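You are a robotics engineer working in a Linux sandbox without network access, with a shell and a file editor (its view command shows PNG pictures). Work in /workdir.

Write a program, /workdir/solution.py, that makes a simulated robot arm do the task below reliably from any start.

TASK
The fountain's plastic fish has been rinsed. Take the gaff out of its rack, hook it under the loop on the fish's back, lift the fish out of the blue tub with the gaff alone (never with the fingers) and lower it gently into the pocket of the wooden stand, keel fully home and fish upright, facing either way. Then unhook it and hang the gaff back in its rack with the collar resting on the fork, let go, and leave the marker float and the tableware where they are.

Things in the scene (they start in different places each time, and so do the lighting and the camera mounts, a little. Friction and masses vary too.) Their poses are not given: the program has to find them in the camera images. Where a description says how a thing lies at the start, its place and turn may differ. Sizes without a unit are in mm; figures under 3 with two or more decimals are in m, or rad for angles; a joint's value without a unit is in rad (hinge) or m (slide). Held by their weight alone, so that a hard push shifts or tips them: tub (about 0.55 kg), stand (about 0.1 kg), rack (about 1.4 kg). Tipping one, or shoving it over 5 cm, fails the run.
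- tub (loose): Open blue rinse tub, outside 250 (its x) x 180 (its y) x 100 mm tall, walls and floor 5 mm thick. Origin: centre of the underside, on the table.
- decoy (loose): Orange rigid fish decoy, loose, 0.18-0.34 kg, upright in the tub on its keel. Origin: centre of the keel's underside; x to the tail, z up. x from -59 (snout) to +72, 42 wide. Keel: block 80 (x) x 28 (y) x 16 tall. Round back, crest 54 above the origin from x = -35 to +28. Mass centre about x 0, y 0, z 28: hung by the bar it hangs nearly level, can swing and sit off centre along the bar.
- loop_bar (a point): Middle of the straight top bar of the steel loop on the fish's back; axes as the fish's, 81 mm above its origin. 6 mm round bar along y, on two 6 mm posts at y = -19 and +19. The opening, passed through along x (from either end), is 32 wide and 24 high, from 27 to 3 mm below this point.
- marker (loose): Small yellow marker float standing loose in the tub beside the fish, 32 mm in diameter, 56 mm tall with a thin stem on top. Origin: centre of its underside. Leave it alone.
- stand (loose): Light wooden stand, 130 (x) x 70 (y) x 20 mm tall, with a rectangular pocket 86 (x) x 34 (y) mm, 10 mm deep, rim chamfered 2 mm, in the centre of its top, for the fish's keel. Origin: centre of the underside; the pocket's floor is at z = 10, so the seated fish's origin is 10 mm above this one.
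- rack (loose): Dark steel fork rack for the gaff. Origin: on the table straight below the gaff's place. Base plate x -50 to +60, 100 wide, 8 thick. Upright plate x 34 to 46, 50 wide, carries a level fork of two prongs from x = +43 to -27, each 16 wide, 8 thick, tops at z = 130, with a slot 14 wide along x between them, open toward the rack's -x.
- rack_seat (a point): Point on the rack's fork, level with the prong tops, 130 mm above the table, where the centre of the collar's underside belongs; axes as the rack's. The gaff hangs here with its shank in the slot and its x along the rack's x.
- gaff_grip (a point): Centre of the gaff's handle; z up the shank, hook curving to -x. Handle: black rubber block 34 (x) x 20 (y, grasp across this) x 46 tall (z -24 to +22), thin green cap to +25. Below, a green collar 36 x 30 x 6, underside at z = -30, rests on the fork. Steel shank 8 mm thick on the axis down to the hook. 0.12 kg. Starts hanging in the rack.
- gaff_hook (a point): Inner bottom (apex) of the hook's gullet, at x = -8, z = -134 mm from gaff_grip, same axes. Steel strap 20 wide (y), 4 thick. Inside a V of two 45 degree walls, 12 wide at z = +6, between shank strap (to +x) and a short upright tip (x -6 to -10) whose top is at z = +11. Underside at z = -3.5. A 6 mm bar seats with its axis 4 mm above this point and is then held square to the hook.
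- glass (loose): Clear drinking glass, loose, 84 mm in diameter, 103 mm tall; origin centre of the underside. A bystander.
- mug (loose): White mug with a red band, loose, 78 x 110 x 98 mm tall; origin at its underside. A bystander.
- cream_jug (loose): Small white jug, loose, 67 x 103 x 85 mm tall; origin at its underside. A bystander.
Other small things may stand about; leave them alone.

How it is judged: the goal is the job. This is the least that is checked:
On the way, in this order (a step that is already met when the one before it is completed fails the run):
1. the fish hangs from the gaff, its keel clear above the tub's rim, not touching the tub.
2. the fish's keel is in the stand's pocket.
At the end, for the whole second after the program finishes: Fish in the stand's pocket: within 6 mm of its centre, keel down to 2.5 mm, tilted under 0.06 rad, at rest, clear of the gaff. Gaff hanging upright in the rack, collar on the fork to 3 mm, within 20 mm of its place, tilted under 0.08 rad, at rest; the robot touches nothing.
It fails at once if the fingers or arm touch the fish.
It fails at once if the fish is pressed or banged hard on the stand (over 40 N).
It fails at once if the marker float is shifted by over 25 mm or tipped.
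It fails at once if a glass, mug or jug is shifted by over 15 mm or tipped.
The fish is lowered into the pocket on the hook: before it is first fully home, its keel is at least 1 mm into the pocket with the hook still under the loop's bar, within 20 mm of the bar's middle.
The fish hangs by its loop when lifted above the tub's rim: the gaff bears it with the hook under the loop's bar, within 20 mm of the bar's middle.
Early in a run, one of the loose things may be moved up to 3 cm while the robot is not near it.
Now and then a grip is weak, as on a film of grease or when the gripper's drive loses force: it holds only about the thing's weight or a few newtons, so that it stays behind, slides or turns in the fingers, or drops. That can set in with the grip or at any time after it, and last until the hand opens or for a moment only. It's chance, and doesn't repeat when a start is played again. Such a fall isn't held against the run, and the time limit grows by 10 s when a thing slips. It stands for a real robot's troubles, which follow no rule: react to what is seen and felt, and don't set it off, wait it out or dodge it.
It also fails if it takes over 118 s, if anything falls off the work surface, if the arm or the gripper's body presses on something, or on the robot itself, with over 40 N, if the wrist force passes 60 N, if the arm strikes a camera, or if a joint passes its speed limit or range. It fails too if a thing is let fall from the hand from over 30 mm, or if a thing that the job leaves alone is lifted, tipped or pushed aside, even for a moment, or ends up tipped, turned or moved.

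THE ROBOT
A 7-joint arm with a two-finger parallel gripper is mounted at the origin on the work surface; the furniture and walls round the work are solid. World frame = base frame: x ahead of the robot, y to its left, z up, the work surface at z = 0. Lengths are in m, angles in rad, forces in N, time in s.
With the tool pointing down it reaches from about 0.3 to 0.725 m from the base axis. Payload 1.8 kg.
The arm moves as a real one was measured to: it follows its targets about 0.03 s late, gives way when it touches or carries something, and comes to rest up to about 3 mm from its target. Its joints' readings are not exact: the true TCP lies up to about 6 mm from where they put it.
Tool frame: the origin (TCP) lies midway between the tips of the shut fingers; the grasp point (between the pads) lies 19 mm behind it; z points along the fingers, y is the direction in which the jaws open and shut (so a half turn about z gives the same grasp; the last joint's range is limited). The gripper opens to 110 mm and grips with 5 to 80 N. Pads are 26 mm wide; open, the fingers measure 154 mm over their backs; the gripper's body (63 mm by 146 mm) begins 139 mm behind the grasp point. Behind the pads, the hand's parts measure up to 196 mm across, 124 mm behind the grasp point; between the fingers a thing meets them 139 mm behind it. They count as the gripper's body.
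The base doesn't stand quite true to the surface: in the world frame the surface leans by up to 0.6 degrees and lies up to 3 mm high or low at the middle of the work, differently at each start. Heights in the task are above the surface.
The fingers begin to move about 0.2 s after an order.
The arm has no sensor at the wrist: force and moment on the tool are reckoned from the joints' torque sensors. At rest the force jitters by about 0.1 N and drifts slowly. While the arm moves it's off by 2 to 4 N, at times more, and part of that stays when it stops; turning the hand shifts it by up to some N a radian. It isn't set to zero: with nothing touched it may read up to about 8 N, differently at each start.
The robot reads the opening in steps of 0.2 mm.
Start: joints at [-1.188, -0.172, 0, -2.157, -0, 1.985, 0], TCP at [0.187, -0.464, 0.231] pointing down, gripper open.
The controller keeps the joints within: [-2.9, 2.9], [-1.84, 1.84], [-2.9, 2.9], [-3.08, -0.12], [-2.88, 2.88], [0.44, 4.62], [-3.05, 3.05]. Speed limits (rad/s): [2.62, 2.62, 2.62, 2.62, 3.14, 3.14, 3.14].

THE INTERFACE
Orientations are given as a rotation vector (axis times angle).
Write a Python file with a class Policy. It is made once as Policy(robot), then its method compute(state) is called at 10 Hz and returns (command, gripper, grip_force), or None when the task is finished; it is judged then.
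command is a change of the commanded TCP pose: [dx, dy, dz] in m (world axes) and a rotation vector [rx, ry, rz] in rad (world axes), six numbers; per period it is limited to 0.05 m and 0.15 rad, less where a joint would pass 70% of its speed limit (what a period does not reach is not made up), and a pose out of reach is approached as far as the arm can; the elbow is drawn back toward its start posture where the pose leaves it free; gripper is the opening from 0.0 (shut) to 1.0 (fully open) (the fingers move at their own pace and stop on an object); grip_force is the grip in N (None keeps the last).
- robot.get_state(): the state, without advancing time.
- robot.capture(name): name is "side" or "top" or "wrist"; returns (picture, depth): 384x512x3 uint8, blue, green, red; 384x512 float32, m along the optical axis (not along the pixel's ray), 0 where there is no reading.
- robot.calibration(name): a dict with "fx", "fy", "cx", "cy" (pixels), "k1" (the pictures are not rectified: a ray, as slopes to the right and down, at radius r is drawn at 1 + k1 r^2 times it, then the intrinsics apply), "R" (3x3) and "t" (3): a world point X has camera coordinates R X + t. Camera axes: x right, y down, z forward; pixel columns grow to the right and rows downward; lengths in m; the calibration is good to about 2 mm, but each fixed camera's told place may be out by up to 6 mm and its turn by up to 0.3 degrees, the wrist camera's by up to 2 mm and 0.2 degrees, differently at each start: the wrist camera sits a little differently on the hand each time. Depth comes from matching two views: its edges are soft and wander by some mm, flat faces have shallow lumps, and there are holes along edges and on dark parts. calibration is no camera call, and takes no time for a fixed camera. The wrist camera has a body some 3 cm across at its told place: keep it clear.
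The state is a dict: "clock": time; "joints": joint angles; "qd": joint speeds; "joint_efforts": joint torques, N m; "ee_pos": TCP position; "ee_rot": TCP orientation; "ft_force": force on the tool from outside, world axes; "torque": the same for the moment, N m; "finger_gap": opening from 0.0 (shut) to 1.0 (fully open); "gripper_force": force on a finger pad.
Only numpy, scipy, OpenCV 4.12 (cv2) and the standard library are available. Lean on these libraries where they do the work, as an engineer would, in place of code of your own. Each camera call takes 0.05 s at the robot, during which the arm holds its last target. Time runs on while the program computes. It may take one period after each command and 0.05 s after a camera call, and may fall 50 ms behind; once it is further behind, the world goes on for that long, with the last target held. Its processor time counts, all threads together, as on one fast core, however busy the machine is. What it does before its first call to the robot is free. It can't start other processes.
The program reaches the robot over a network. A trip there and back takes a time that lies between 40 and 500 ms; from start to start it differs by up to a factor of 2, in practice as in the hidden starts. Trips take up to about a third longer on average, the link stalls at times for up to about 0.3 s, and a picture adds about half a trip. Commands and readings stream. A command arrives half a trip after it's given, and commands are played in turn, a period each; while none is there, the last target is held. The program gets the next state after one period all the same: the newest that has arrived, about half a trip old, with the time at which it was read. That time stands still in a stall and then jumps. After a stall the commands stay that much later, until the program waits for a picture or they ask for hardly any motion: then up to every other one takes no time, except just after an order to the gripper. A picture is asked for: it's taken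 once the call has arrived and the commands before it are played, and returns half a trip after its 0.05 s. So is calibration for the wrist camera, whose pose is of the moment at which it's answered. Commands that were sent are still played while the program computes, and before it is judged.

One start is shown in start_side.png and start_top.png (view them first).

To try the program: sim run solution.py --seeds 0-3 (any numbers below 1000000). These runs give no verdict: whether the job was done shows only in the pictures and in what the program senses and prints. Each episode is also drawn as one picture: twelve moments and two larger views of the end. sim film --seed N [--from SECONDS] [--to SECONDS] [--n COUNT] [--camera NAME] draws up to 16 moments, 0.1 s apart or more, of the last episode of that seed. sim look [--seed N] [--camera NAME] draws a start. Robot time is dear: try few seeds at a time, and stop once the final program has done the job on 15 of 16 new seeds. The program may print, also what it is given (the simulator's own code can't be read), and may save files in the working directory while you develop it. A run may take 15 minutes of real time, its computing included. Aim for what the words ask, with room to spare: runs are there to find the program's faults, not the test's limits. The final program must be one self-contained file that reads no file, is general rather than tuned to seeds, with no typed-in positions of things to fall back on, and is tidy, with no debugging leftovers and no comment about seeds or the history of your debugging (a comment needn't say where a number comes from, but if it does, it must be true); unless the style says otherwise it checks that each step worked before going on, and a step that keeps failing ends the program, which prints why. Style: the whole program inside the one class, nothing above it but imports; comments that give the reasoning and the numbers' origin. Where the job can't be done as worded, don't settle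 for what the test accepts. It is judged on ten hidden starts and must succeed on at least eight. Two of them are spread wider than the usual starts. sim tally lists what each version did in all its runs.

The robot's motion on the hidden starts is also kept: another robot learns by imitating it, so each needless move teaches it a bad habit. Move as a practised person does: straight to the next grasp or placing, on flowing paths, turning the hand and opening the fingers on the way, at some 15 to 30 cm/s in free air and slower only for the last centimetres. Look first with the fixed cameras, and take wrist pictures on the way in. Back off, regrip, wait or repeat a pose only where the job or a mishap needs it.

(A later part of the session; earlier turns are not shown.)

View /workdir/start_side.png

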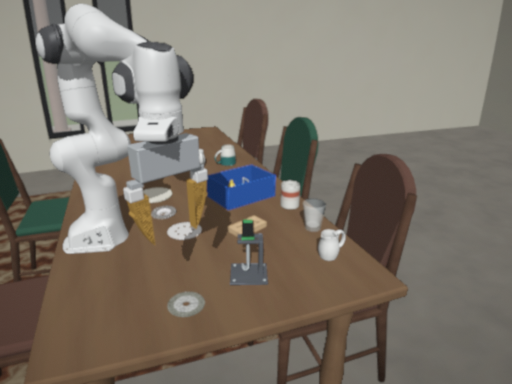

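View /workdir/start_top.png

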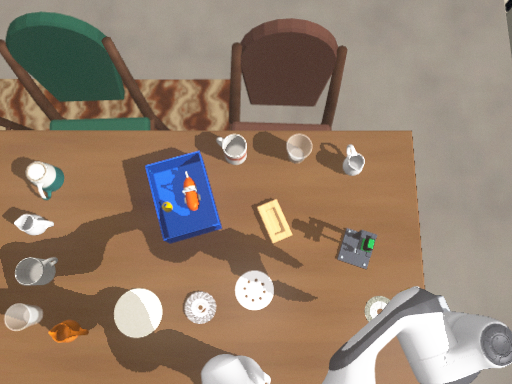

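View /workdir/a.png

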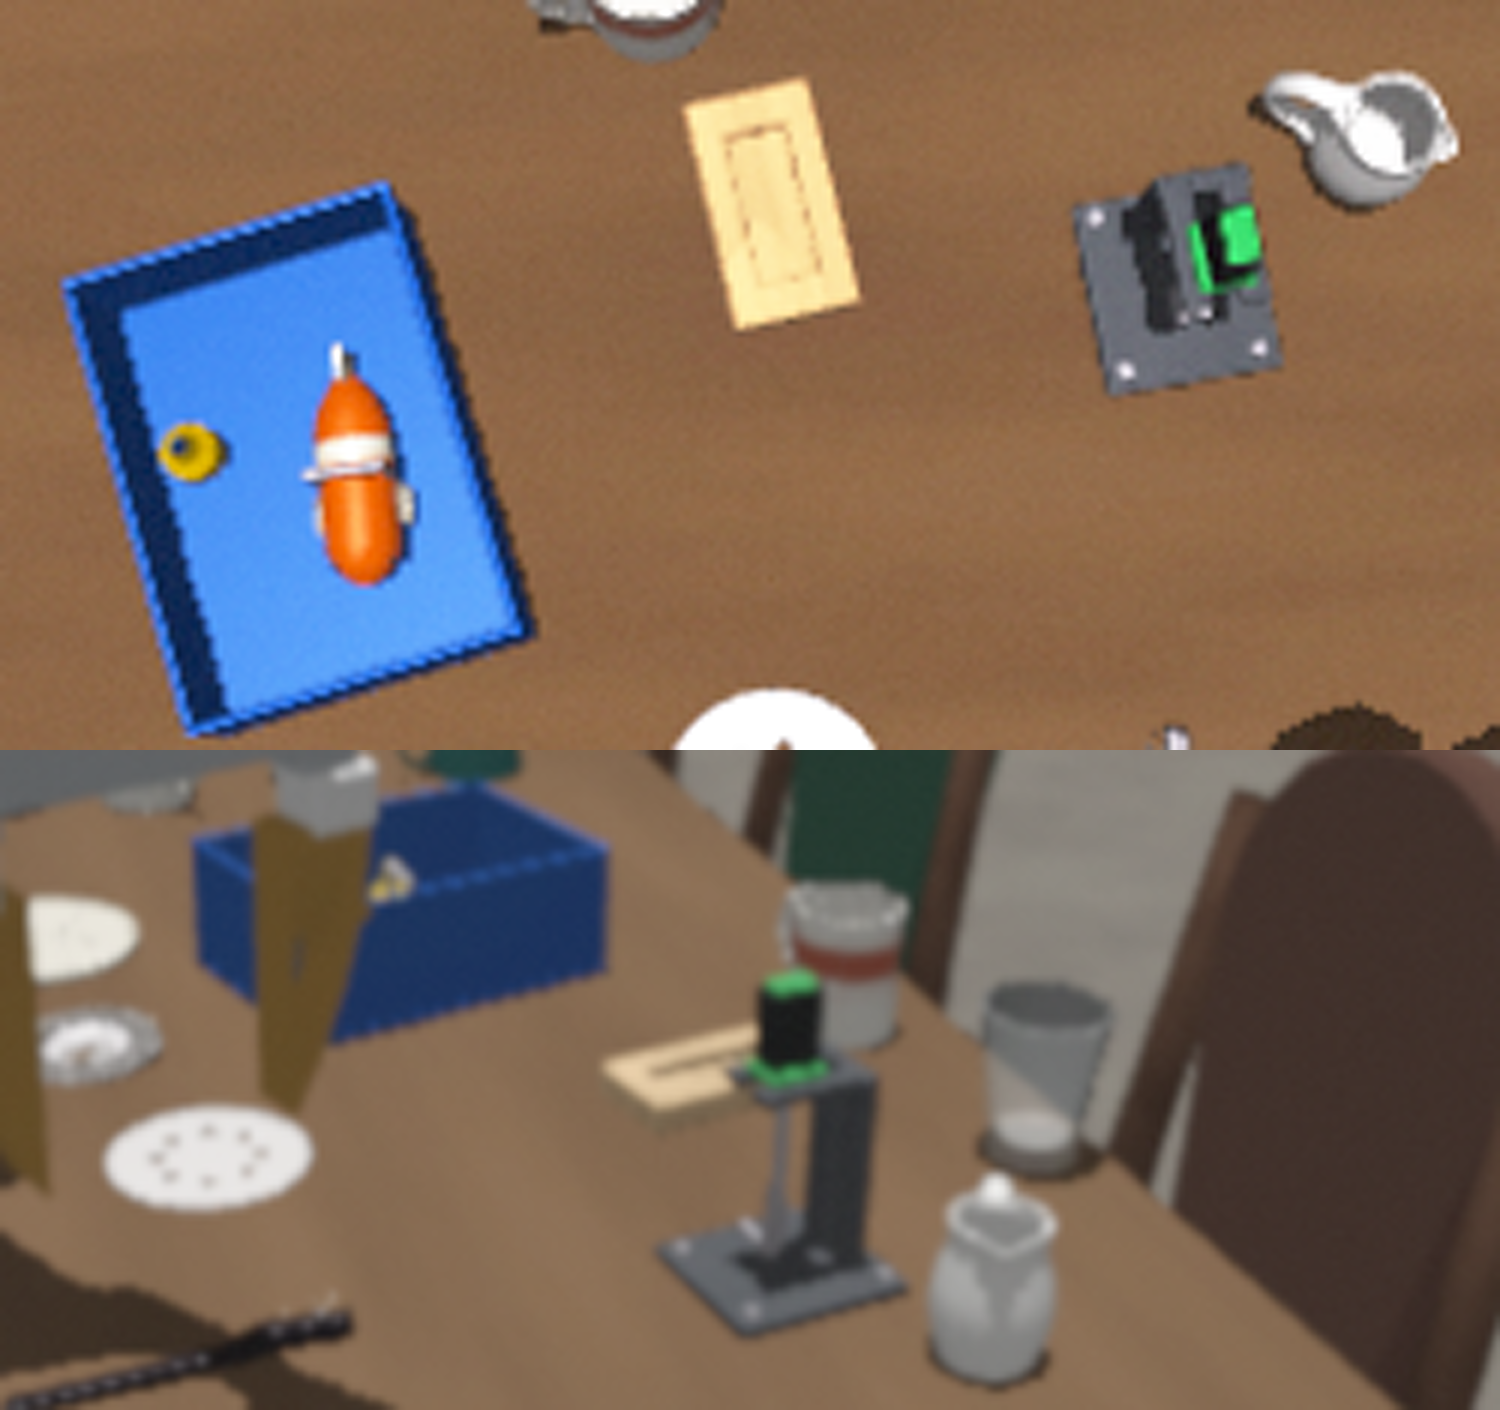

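```bash
cd /workdir; cat > v2.py <<'E'
import pickle,glob,cv2,numpy as np,os
from scipy.spatial.transform import Rotation as Ro
from scipy.optimize import least_squares
np.set_printoptions(precision=4,suppress=True,linewidth=170)
fs=sorted(glob.glob('data/cap*.pkl'),key=os.path.getmtime)
D=[pickle.load(open(f,'rb')) for f in fs]
def cloud(z,c):
    K=np.array([[c['fx'],0,c['cx']],[0,c['fy'],c['cy']],[0,0,1]])
    uv=np.mgrid[:384,:512][::-1].reshape(2,-1).T.astype(float)
    r=cv2.undistortPoints(uv[:,None].copy(),K,np.array([c['k1'],0,0,0])).reshape(384,512,2)
    r=np.dstack([r,np.ones((384,512))])
    return (r*z[...,None]-c['t'])@c['R']
for d in D:
    for n in ('top','wrist'):
        im,z=d[n];P=cloud(z,d[n+'_c']);m=(z>0)&(abs(P[...,2])<.02)
        for t in(.008,.004,.004):
            A=np.c_[P[m][:,:2],np.ones(m.sum())];w=np.linalg.lstsq(A,P[m][:,2],rcond=None)[0]
            h=P[...,2]-P[...,:2]@w[:2]-w[2];m=(z>0)&(abs(h)<t*2)
        print(n,w,h[m].std(), w@[.2,-.46,1])
    im,z=d['top'];P=cloud(z,d['top_c']);hsv=cv2.cvtColor(im,cv2.COLOR_BGR2HSV);H,S,V=cv2.split(hsv)
    for nm,k in dict(g=(H>50)&(H<78)&(S>110)&(V>80),o=(H<16)&(S>190)&(V>120),b=(H>100)&(H<125)&(S>120),s=(H>12)&(H<32)&(S>50)&(S<150)&(V>190)).items():
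        n,l,st,_=cv2.connectedComponentsWithStats(k.astype('u1'))
        for i in range(1,n):
            if st[i,4]>25: q=(l==i)&(z>0);print('  ',nm,st[i,4],np.median(P[q],0),np.median(hsv[l==i],0))
def fk(q):
    a=[0,0,0,.0825,-.0825,0,.088];dd=[.333,0,.316,0,.384,0,.107];al=np.array([0,-1,1,1,-1,1,1])*np.pi/2
    T=np.eye(4)
    for i in range(7):
        c,s,ca,sa=np.cos(q[i]),np.sin(q[i]),np.cos(al[i]),np.sin(al[i])
        T=T@np.array([[c,-s,0,a[i]],[s*ca,c*ca,-sa,-sa*dd[i]],[s*sa,c*sa,ca,ca*dd[i]],[0,0,0,1]])
    return T
s=D[0]['s'];T=fk(s['joints']);print(T[:3,:3].T@(s['ee_pos']-T[:3,3]),T[:3,:3].T@Ro.from_rotvec(s['ee_rot']).as_matrix())
E
python3 v2.py
```

```text
top [ 0.0076 -0.0006 -0.0069] 0.0035321682634402627 -0.005057822888580574
wrist [ 0.0134  0.0022 -0.006 ] 0.0011079926462685052 -0.004352214251249172
   g 80 [1.091  0.583  0.2371] [ 77. 125.  91.]
   g 26 [1.08   0.5321 0.2215] [ 77.  125.5  87. ]
   g 29 [ 0.951  0.766 -0.271] [ 77. 124.  95.]
   g 40 [ 0.943   0.6688 -0.2745] [ 77. 125.  96.]
   g 32 [ 0.9316  0.7411 -0.2679] [ 77. 125.  96.]
   g 57 [ 0.5494 -0.2809  0.1756] [ 69. 183. 222.]
   g 31 [ 0.5421 -0.2708  0.1344] [ 69. 177. 177.]
   o 73 [0.4854 0.1791 0.0402] [ 12. 245. 239.]
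   o 149 [0.4228 0.1673 0.0499] [ 13. 247. 238.]
   o 192 [0.145  0.5098 0.0534] [ 14. 216. 187.]
   b 4182 [0.4642 0.2251 0.0045] [107. 180. 244.]
   s 829 [ 0.6055 -0.0527  0.0125] [ 22.  92. 252.]
top [0.003  0.0093 0.0061] 0.0035118883417105265 0.002409028316133894
wrist [ 0.0046  0.0063 -0.0036] 0.001628206574359463 -0.0055342755432771385
   g 553 [1.0866 0.6206 0.243 ] [ 76. 129.  92.]
   g 922 [ 0.9493  0.5975 -0.2592] [ 76. 130. 101.]
   g 58 [ 0.4479 -0.3054  0.1822] [ 69. 193. 189.]
   o 72 [0.5587 0.1954 0.0603] [ 13.  255.  240.5]
   o 163 [0.5017 0.2155 0.0603] [ 13. 245. 247.]
   o 125 [0.1545 0.5115 0.0502] [ 14. 221. 150.]
   o 34 [0.1577 0.5644 0.0762] [ 14.  216.  162.5]
   b 4137 [0.5388 0.249  0.0187] [109. 198. 128.]
   s 806 [ 0.5833 -0.1377  0.0203] [ 23. 106. 252.]
top [-0.0089  0.0031  0.0029] 0.0034855757420952783 -0.00029956624966480036
wrist [-0.0051 -0.0016  0.0038] 0.001233197941498347 0.003556804180956476
   g 745 [1.0842 0.5808 0.2222] [ 75. 129.  90.]
   g 1199 [ 0.9378  0.6037 -0.2771] [ 76. 129.  98.]
   g 54 [ 0.5274 -0.4385  0.177 ] [ 68. 195. 206.]
   o 60 [0.6649 0.1977 0.0433] [ 13.  255.  247.5]
   o 199 [0.6073 0.1855 0.0479] [ 13. 255. 239.]
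   o 390 [0.1483 0.5321 0.0504] [ 14.  222.5 170. ]
   b 4252 [0.6493 0.2363 0.0073] [107. 212. 229.]
   s 822 [ 0.6227 -0.1341  0.0109] [ 22. 117. 249.]
top [-0.0004  0.0062  0.0069] 0.0034822619928681076 0.003932335598366244
wrist [0.006  0.006  0.0048] 0.0015244317629501225 0.0032478487189285207
   g 419 [1.0889 0.6118 0.2377] [ 77. 125.  89.]
   g 669 [ 0.9507  0.5838 -0.2627] [ 77. 128.  98.]
   g 57 [ 0.4771 -0.3583  0.1805] [ 69. 194. 191.]
   g 37 [ 0.474  -0.3482  0.1386] [ 69. 182. 144.]
   o 74 [0.5673 0.1176 0.0527] [ 13.  244.5 240. ]
   o 183 [0.5059 0.1342 0.0606] [ 13. 242. 243.]
   o 254 [0.1548 0.5314 0.0609] [ 14.  214.  152.5]
   b 4218 [0.5326 0.162  0.0167] [108. 204. 239.]
   s 841 [ 0.5778 -0.1829  0.0204] [ 19. 106. 247.]
top [-0.009  -0.0009 -0.0022] 0.003497670685541287 -0.003558529938822497
wrist [-0.0015 -0.001   0.0054] 0.001542356118239632 0.005500770524600481
   g 32 [ 0.3891 -0.3096  0.1256] [ 70.  187.5 157. ]
   g 61 [ 0.3883 -0.319   0.1742] [ 70. 187. 226.]
   o 68 [0.5403 0.1603 0.0419] [ 13.5 255.  247. ]
   o 142 [0.4796 0.1784 0.0437] [ 13. 255. 245.]
   o 41 [0.1481 0.5665 0.0695] [ 14. 222. 192.]
   o 35 [0.1406 0.5526 0.0099] [ 14. 213. 169.]
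   o 80 [0.1393 0.4964 0.0464] [ 14. 223. 173.]
   b 4296 [0.5105 0.2165 0.0016] [105. 201. 249.]
   s 822 [ 0.6264 -0.1668  0.0086] [ 25.  88. 246.]
top [-0.002   0.0087 -0.0004] 0.0035228571603416513 -0.0047685474768679155
wrist [0.0029 0.0071 0.0005] 0.0013432331358050318 -0.0021632373730607994
   g 73 [1.0811 0.5017 0.1976] [ 77. 133.  85.]
   g 28 [1.0699 0.6701 0.2246] [ 76.5 134.   84. ]
   g 57 [ 0.4949 -0.3472  0.1716] [ 70. 178. 233.]
   g 28 [ 0.4938 -0.3345  0.1269] [ 69. 180. 131.]
   o 59 [0.6303 0.1228 0.0485] [ 13. 255. 247.]
   o 145 [0.5699 0.1456 0.0522] [ 13. 255. 245.]
   o 48 [0.1525 0.5617 0.0695] [ 14.  224.5 206.5]
   o 98 [0.1383 0.5356 0.0381] [ 14. 218. 162.]
   o 34 [0.1508 0.478  0.0534] [ 14.  238.5 191.5]
   b 3978 [0.6387 0.1774 0.0099] [107. 202. 246.]
   s 838 [ 0.443  -0.1823  0.0126] [ 26.  88. 246.]
[ 0.     -0.      0.2413] [[ 1.  0.  0.]
 [-0.  1. -0.]
 [-0.  0.  1.]]
```

```bash
cd /workdir; cat > rec.py <<'E'
import pickle,numpy as np
class Rec:
    """dev only: records pictures and states"""
    def __init__(s,r): s.r=r; s.L=dict(pics=[],st=[],cal={}); s.pend=None; s.fn=None
    def get_state(s):
        st=s.r.get_state()
        if s.pend is not None: s.pend['st']=st; s.pend=None
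        return st
    def capture(s,n):
        o=s.r.capture(n); s.pend=dict(n=n,im=o[0],z=o[1]); s.L['pics'].append(s.pend); return o
    def calibration(s,n):
        c=s.r.calibration(n); s.L['cal'][n]=c
        if n=='wrist': s.L['cal_st']=s.r.get_state()
        return c
    def save(s):
        fn='/workdir/data/run_%.5f.pkl'%s.L['cal']['top']['t'][1]
        pickle.dump(s.L,open(fn,'wb')); print('SAVED',fn)
E
cat > run.sh <<'E'
#!/bin/bash
# run.sh prog seeds
sim run $1 --seeds $2 > last.log 2>&1
awk '/^seed /{s=$2;sub(":","",s)} /SAVED/{system("mv " $2 " /workdir/data/s" s ".pkl")}' last.log
grep -v SAVED last.log
E
chmod +x run.sh
cat > ex.py <<'E'
import sys; sys.path.insert(0,'/workdir')
import numpy as np, cv2
from scipy.spatial.transform import Rotation as Ro
from rec import Rec
def rays(c):
    K=np.array([[c['fx'],0,c['cx']],[0,c['fy'],c['cy']],[0,0,1]])
    uv=np.mgrid[:384,:512][::-1].reshape(2,-1).T.astype(float)
    r=cv2.undistortPoints(uv[:,None].copy(),K,np.array([c['k1'],0,0,0])).reshape(384,512,2)
    return np.dstack([r,np.ones((384,512))])
def down(y): return Ro.from_euler('z',y)*Ro.from_euler('x',np.pi)
class Policy:
    def __init__(s,r):
        s.r=Rec(r); st=s.r.get_state(); s.p=st['ee_pos'].copy(); s.R=Ro.from_rotvec(st['ee_rot']); s.g=1.; s.gen=s.run()
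    def compute(s,st):
        s.st=st; s.r.L['st'].append((st,s.p.copy(),s.R.as_rotvec(),s.g))
        o=next(s.gen,None)
        if o is None: s.r.save()
        return o
    def go(s,p,y,v=.2):
        p0,R0=s.p.copy(),s.R; w=(down(y)*R0.inv()).as_rotvec()
        n=int(max(np.linalg.norm(p-p0)/v,np.linalg.norm(w)/.8)*10)+4
        for i in range(1,n+1):
            u=i/n;u=u*u*(3-2*u); q=p0+(p-p0)*u; R=Ro.from_rotvec(w*u)*R0
            c=np.r_[q-s.p,(R*s.R.inv()).as_rotvec()]; s.p,s.R=q,R
            yield c,s.g,60.
    def wait(s,n):
        for i in range(n): yield np.zeros(6),s.g,60.
    def pic(s):
        s.r.capture('wrist'); st=s.r.get_state(); print(st['clock'],((st['ee_pos']-s.p)*1e3).round(1),((Ro.from_rotvec(st['ee_rot'])*s.R.inv()).as_rotvec()*1e3).round(1),st['ft_force'].round(1),st['finger_gap']*110,st['gripper_force'])
    def find(s,n,specs):
        im,z=s.r.capture(n); s.r.get_state(); c=s.r.calibration(n); r=rays(c)@c['R']; o=-c['t']@c['R']; P=o+r*z[...,None]
        H,S,V=cv2.split(cv2.cvtColor(im,cv2.COLOR_BGR2HSV)); out=[]
        for f,h in specs:
            Q=o+r*((h-o[2])/r[...,2:])
            k=f(H,S,V,P[...,2],z)&(Q[...,0]>.3)&(Q[...,0]<.75)
            k=cv2.morphologyEx(k.astype('u1'),cv2.MORPH_CLOSE,np.ones((9,9) if h==.04 else (1,1)))
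            _,l,st,_=cv2.connectedComponentsWithStats(k); q=Q[l==1+st[1:,4].argmax()]
            e=np.linalg.eigh(np.cov(q[:,:2].T))[1][:,1]; out.append((q.mean(0),np.arctan(e[1]/e[0])))
        print(out); return out
    def run(s):
        G=(lambda H,S,V,Z,z:(H>55)&(H<76)&(S>140)&(V>100)&((Z>.15)|(z==0)),.185)
        (g,gy),(f,fy),(t,ty)=s.find('top',[G,(lambda H,S,V,Z,z:(H<16)&(S>200)&(V>120),.04),(lambda H,S,V,Z,z:(H>15)&(H<32)&(S>50)&(S<140)&(V>200),.02)])
        L=lambda y,*v:Ro.from_euler('z',y).apply(v)
        s.g=.55
        yield from s.go(g+L(gy,-.02,0,.035),gy)
        (g,gy),=s.find('wrist',[G]); s.pic()
        yield from s.go(g+[0,0,.01],gy); s.pic()
        g[2]=.143
        yield from s.go(g,gy,.1); s.pic(); s.g=0
        yield from s.wait(10); s.pic()
        yield from s.go(g+[0,0,.015],gy,.1); s.pic()
        yield from s.go(g+L(gy,-.06,0,.03),gy,.1); s.pic()
        yield from s.go(g+L(gy,-.06,0,.12),gy)
        f[2]=.26
        yield from s.go(f+L(fy,-.04,0,0),fy); s.pic()
        f[2]=.22
        yield from s.go(f+L(fy,-.03,0,0),fy); s.pic()
        yield from s.go(f+L(fy,.03,0,0),fy); s.pic()
        yield from s.go(f+L(fy,.03,0,-.036),fy); s.pic()
        yield from s.go(f+L(fy,.03,0,.05),fy)
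        t[2]=.27
        yield from s.go(t,ty); s.pic()
        t[2]=.22
        yield from s.go(t,ty); s.pic()
        s.r.capture('side'); s.r.calibration('side')
E
./run.sh ex.py 0
cat > show.py <<'E'
import pickle,sys,cv2,numpy as np
L=pickle.load(open(f'data/s{sys.argv[1]}.pkl','rb'))
idx=[int(a) for a in sys.argv[2:]] or range(len(L['pics']))
I=[]
for i in idx:
    p=L['pics'][i];im=p['im'].copy();cv2.putText(im,'%d %.1f'%(i,p.get('st',{}).get('clock',0)),(5,20),0,.7,(0,0,255),2);I.append(im)
n=4 if len(I)>6 else 3 if len(I)>4 else 2
while len(I)%n:I.append(I[0]*0)
o=np.vstack([np.hstack(I[i:i+n]) for i in range(0,len(I),n)])
if n==2:o=cv2.resize(o,None,fx=1.8,fy=1.8,interpolation=cv2.INTER_CUBIC)
cv2.imwrite('a.png',o)
E
python3 show.py 0
```

View /workdir/a.png

```text
seed 0: ran (20.35 s, 0.07 s of it while the program computed)
  peaks (forces smoothed over 0.04 s; joint_speed as a share of its limit): {'wrist_N': 3.46, 'joint_speed': 0.28}
  printed:
    [(array([ 0.47791271, -0.35897243,  0.185     ]), np.float64(-0.11988600537008624)), (array([0.53073328, 0.13064656, 0.04      ]), np.float64(-0.24189935037416987)), (array([ 0.57589166, -0.18333159,  0.02      ]), np.float64(0.19635583875631055))]
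    [(array([ 0.47173133, -0.36496064,  0.185     ]), np.float64(-0.15364678930649006))]
    2.825 [ 0.7 -0.8 -0.2] [-0.9 -3.4 -2.2] [-5.3  0.3 -4.5] 60.49303167420815 0.0
    3.6167 [ 1.2 -0.9 -0.5] [ 0.2 -3.9  0.3] [-5.6  0.5 -4.3] 60.49303167420815 0.0
    4.8083 [ 0.3 -0.3 -0.2] [ 1.5 -1.5 -0. ] [-5.3  0.4 -3.4] 60.49303167420815 0.0
    6.1 [ 0.1 -0.3 -0.5] [-0.8  1.1 -1.5] [-5.   1.3 -3.5] 17.853846153846153 59.90219153756698
    6.8917 [ 0.3 -0.4 -0.4] [-1.7 -0.4 -1.9] [-4.8  2.3 -5.9] 17.853846153846153 59.90247859946976
    8.175 [-0.6 -1.1 -0.3] [-1.8  2.8 -1.9] [-3.5  0.6 -4.8] 17.853846153846153 59.902643194945995
    12.175 [-0.4 -0.7 -0.8] [ 1.5 -0.4 -1.2] [-4.  -0.1 -6. ] 17.853846153846153 59.902616100280284
    13.0667 [-0.3 -0.5 -1.2] [ 1.7  1.8 -0. ] [-3.6 -0.  -3.8] 17.853846153846153 59.90277933418838
    13.95 [ 0.9 -0.4 -0.9] [ 2.2 -0.3 -1.6] [-6.   1.4 -4.3] 17.853846153846153 59.90258064826776
    14.7417 [ 0.3 -0.4 -1.1] [2.2 0.1 0.1] [-4.4  0.7 -5.3] 17.853846153846153 59.904229484418465
    17.7917 [ 0.  -2.3 -0.9] [-3.5 -1.4 -1.5] [-6.9 -0.4 -5.3] 17.853846153846153 59.904246451278595
    18.6917 [ 0.  -1.5 -1.4] [-2.   0.8 -0.2] [-5.9 -1.2 -4.1] 17.853846153846153 59.90423599119822
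seed 0 drawn, picture: /workdir/pics/film_7_0.png
1 run
```

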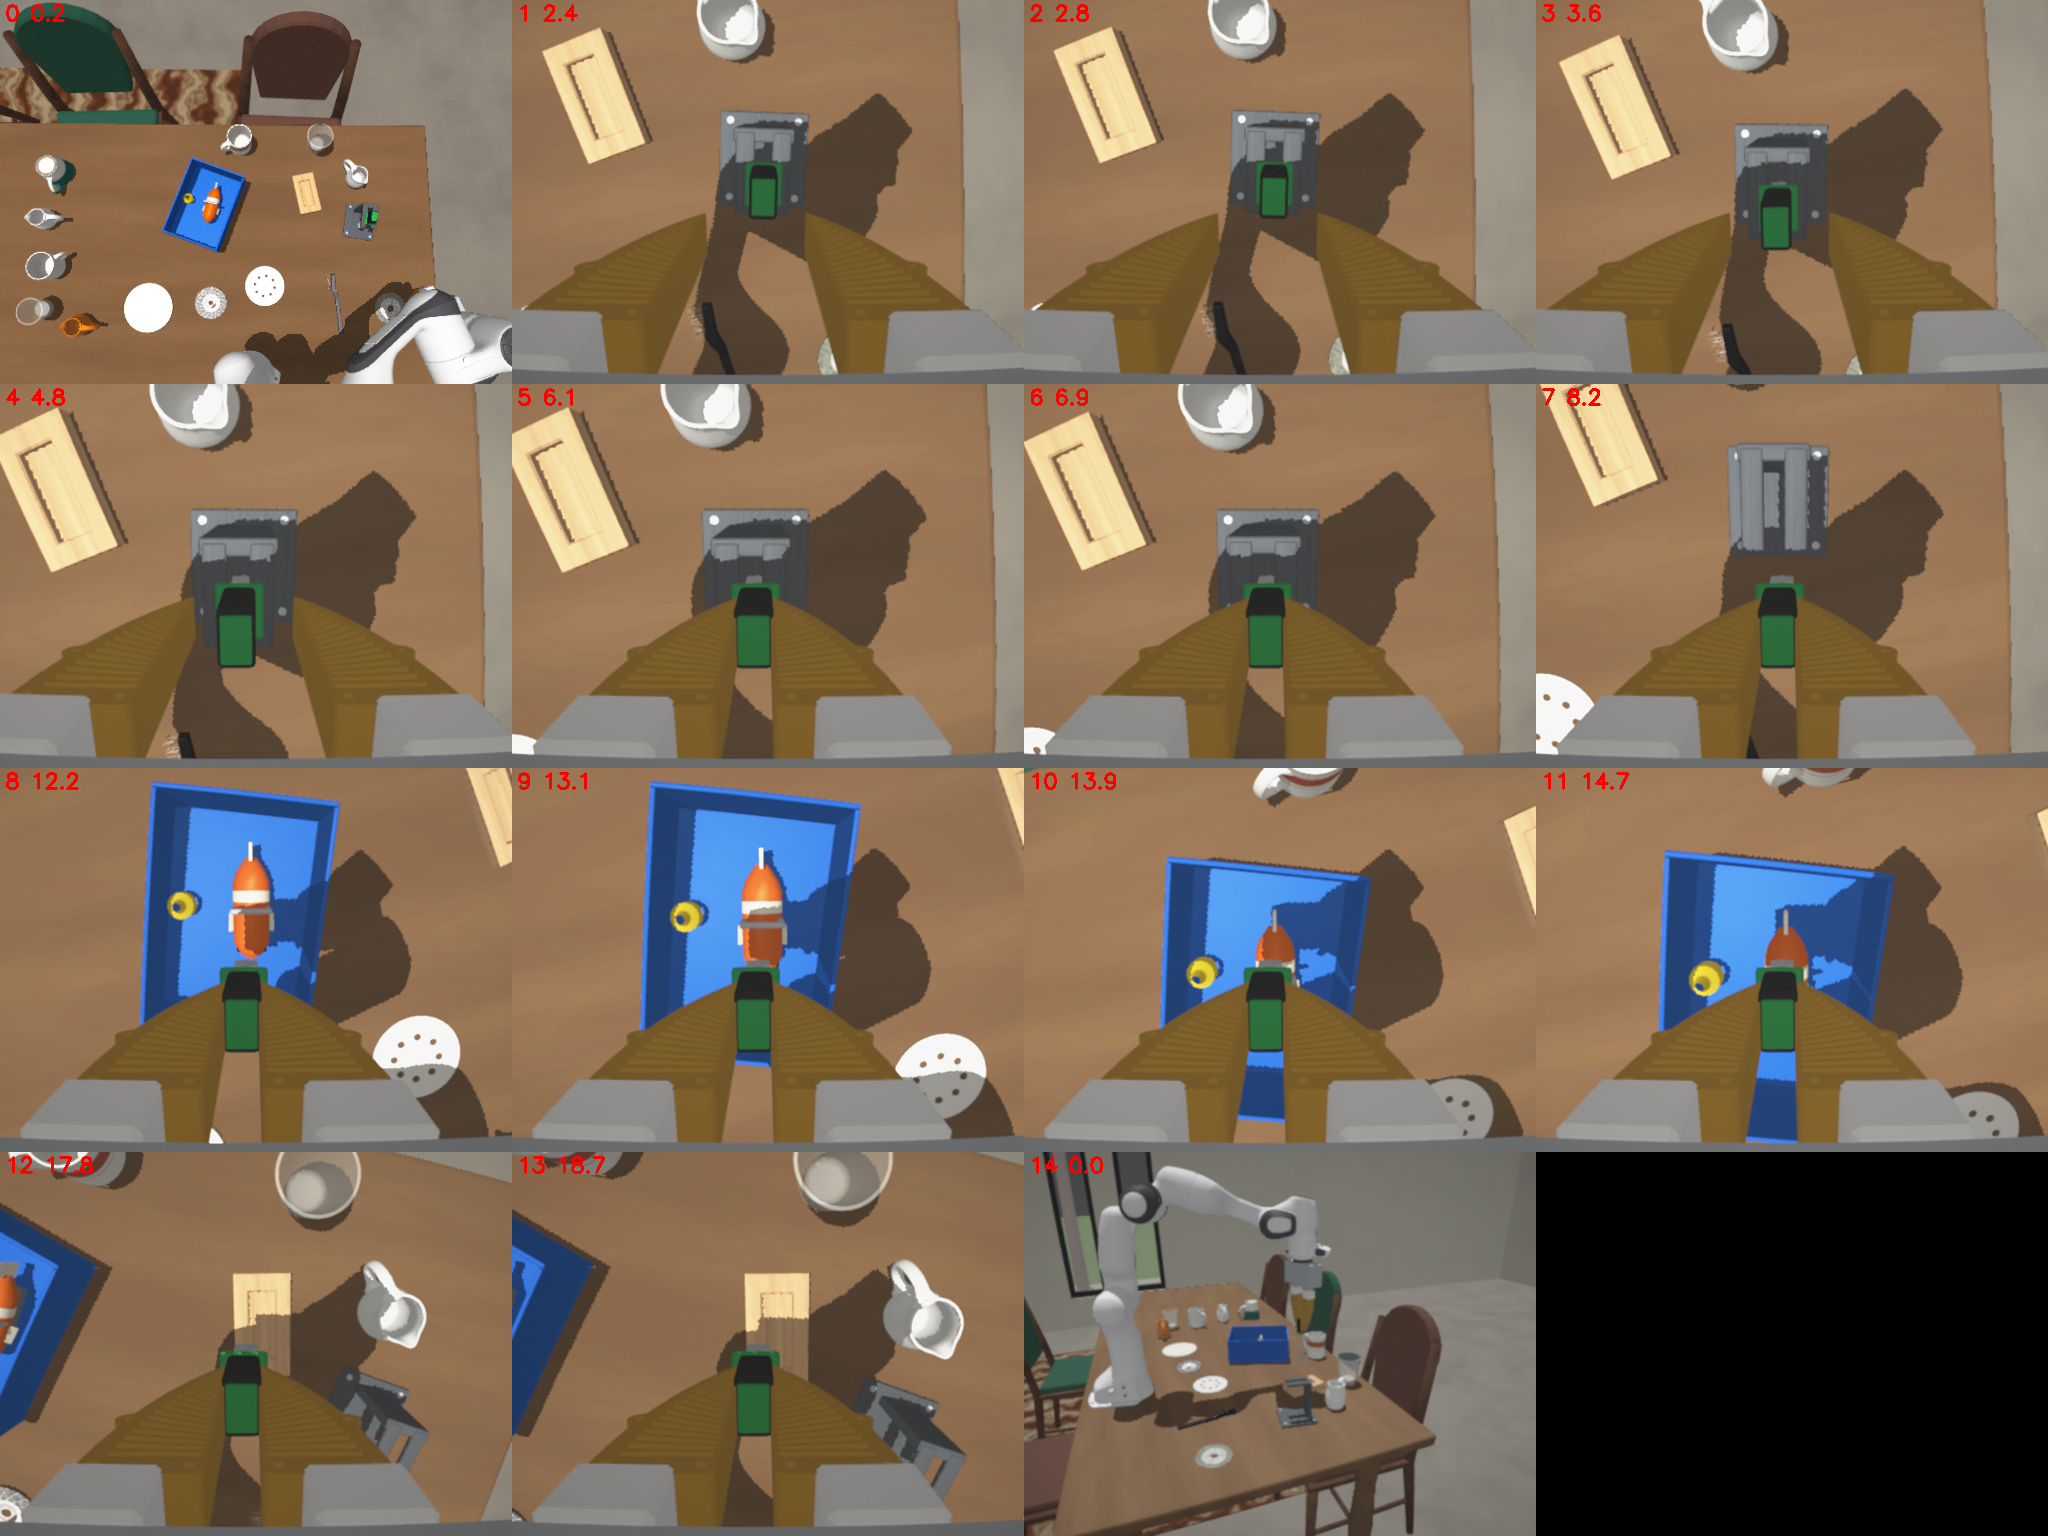

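```bash
cd /workdir; cat > u.py <<'E'
import pickle,cv2,numpy as np
from scipy.spatial.transform import Rotation as Ro
from ex import rays
np.set_printoptions(precision=4,suppress=True,linewidth=190)
def load(s): return pickle.load(open(f'data/s{s}.pkl','rb'))
def view(L,i):
    p=L['pics'][i];c=L['cal'][p['n']];R,o=c['R'].T,-c['t']@c['R']
    if p['n']=='wrist':
        s0=L['cal_st'];R0=Ro.from_rotvec(s0['ee_rot']).as_matrix();R1=Ro.from_rotvec(p['st']['ee_rot']).as_matrix()
        R=R1@R0.T@R;o=R1@R0.T@(o-s0['ee_pos'])+p['st']['ee_pos']
    r=rays(c)@R.T
    return p['im'],p['z'],o+r*p['z'][...,None],o,r
E
cat > v3.py <<'E'
from u import *
L=load(0);rows=[[],[],[]]
for i,x,y,a,b in[(1,190,100,0,.2),(7,180,50,0,.15),(9,185,75,0,.1),(13,200,110,-.005,.03)]:
    im,z,P,o,r=view(L,i)
    c=cv2.applyColorMap(np.clip((P[...,2]-a)/(b-a)*255,0,255).astype('u1'),cv2.COLORMAP_TURBO);c[z==0]=0
    ch=(im/(im.sum(2,keepdims=True)+1.)*500).clip(0,255).astype('u1')
    for k,q in enumerate((im,c,ch)): rows[k].append(cv2.resize(q[y:y+128,x:x+128],None,fx=3.5,fy=3.5,interpolation=cv2.INTER_NEAREST))
cv2.imwrite('a.png',np.vstack([np.hstack(r) for r in rows]))
for i in range(1,14):
    im,z,P,o,r=view(L,i);m=(z>0)&(abs(P[...,2])<.015)
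    for t in(.006,.003,.003):
        w=np.linalg.lstsq(np.c_[P[m][:,:2],np.ones(m.sum())],P[m][:,2],rcond=None)[0];h=P[...,2]-P[...,:2]@w[:2]-w[2];m=(z>0)&(abs(h)<t)
    H,S,V=cv2.split(cv2.cvtColor(im,cv2.COLOR_BGR2HSV));g=((H>55)&(H<76)&(S>120)&(V>50)).astype('u1')
    _,l,st,_=cv2.connectedComponentsWithStats(g);k=cv2.erode((l==1+st[1:,4].argmax()).astype('u1'),np.ones((9,9)))>0
    s=L['pics'][i]['st'];c=np.median(P[k&(z>0)],0)
    print(i,w,w@[.47,-.36,1],w@[.53,.13,1],'cap',c,np.median(h[k&(z>0)]),(z[k]>0).mean(),Ro.from_rotvec(s['ee_rot']).inv().apply(c-s['ee_pos']))
E
python3 v3.py; python3 show.py 0 4 7 9 11; cp a.png b.png; python3 v3.py >/dev/null
```

View /workdir/a.png

View /workdir/b.png

```text
1 [0.0014 0.0061 0.0054] 0.003796875106109582 0.006861156366610822 cap [ 0.473  -0.3645  0.1882] 0.18439337919136478 0.9976359338061466 [0.0147 0.0058 0.0317]
2 [0.002  0.006  0.0049] 0.0036620261566842815 0.006721599845112263 cap [ 0.4731 -0.364   0.1881] 0.18440011051653882 1.0 [0.0149 0.0048 0.0318]
3 [0.0043 0.0034 0.0042] 0.005002384271512221 0.006946221403174411 cap [ 0.4744 -0.365   0.1894] 0.18440607693518454 0.99812734082397 [ 0.0013 -0.0011  0.0051]
4 [0.0023 0.005  0.0041] 0.003369871229176799 0.00595508875373302 cap [ 0.4735 -0.3646  0.1878] 0.18440121800342246 0.9949031600407747 [ 0.0015 -0.001  -0.045 ]
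5 [0.0019 0.0055 0.0045] 0.003465588886819854 0.006285257210409414 cap [ 0.4729 -0.3674  0.1878] 0.18440725726230947 0.996938775510204 [ 0.0014  0.002  -0.0453]
6 [0.0017 0.0057 0.0049] 0.0035977833936459112 0.006507628969395333 cap [ 0.4732 -0.3675  0.203 ] 0.1994158675562097 0.9959183673469387 [ 0.0015  0.002  -0.0454]
7 [0.0026 0.0064 0.0045] 0.0034541721605501167 0.0067547477527143 cap [ 0.413 -0.359  0.218] 0.21473015283700836 0.996938775510204 [ 0.0014  0.002  -0.0454]
8 [0.0037 0.0101 0.0034] 0.001519546281404499 0.006669129689179062 cap [0.4925 0.1372 0.3046] 0.298030357377323 0.9949031600407747 [ 0.0015  0.002  -0.0454]
9 [0.0047 0.01   0.0026] 0.0011928507721878626 0.006359132710747133 cap [0.5023 0.1349 0.2641] 0.2578393616521235 0.9989795918367347 [ 0.0015  0.0021 -0.0453]
10 [0.0017 0.0084 0.005 ] 0.002795138996194369 0.00700694335636586 cap [0.5617 0.1207 0.2644] 0.2574112235967497 0.996938775510204 [ 0.0015  0.002  -0.0453]
11 [0.0072 0.0094 0.0023] 0.0023263983793713333 0.007350666096767971 cap [0.5612 0.1207 0.2282] 0.2207257280497759 0.996938775510204 [ 0.0016  0.002  -0.0453]
12 [0.0017 0.0075 0.0055] 0.003564344892259012 0.007317381168267437 cap [ 0.5777 -0.1871  0.3144] 0.30940601634914755 0.9979591836734694 [ 0.0016  0.002  -0.0454]
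13 [0.0039 0.0066 0.0037] 0.003228720530877387 0.006675804837025264 cap [ 0.5778 -0.1864  0.2639] 0.25915922920682277 0.9938775510204082 [ 0.0015  0.002  -0.0454]
```

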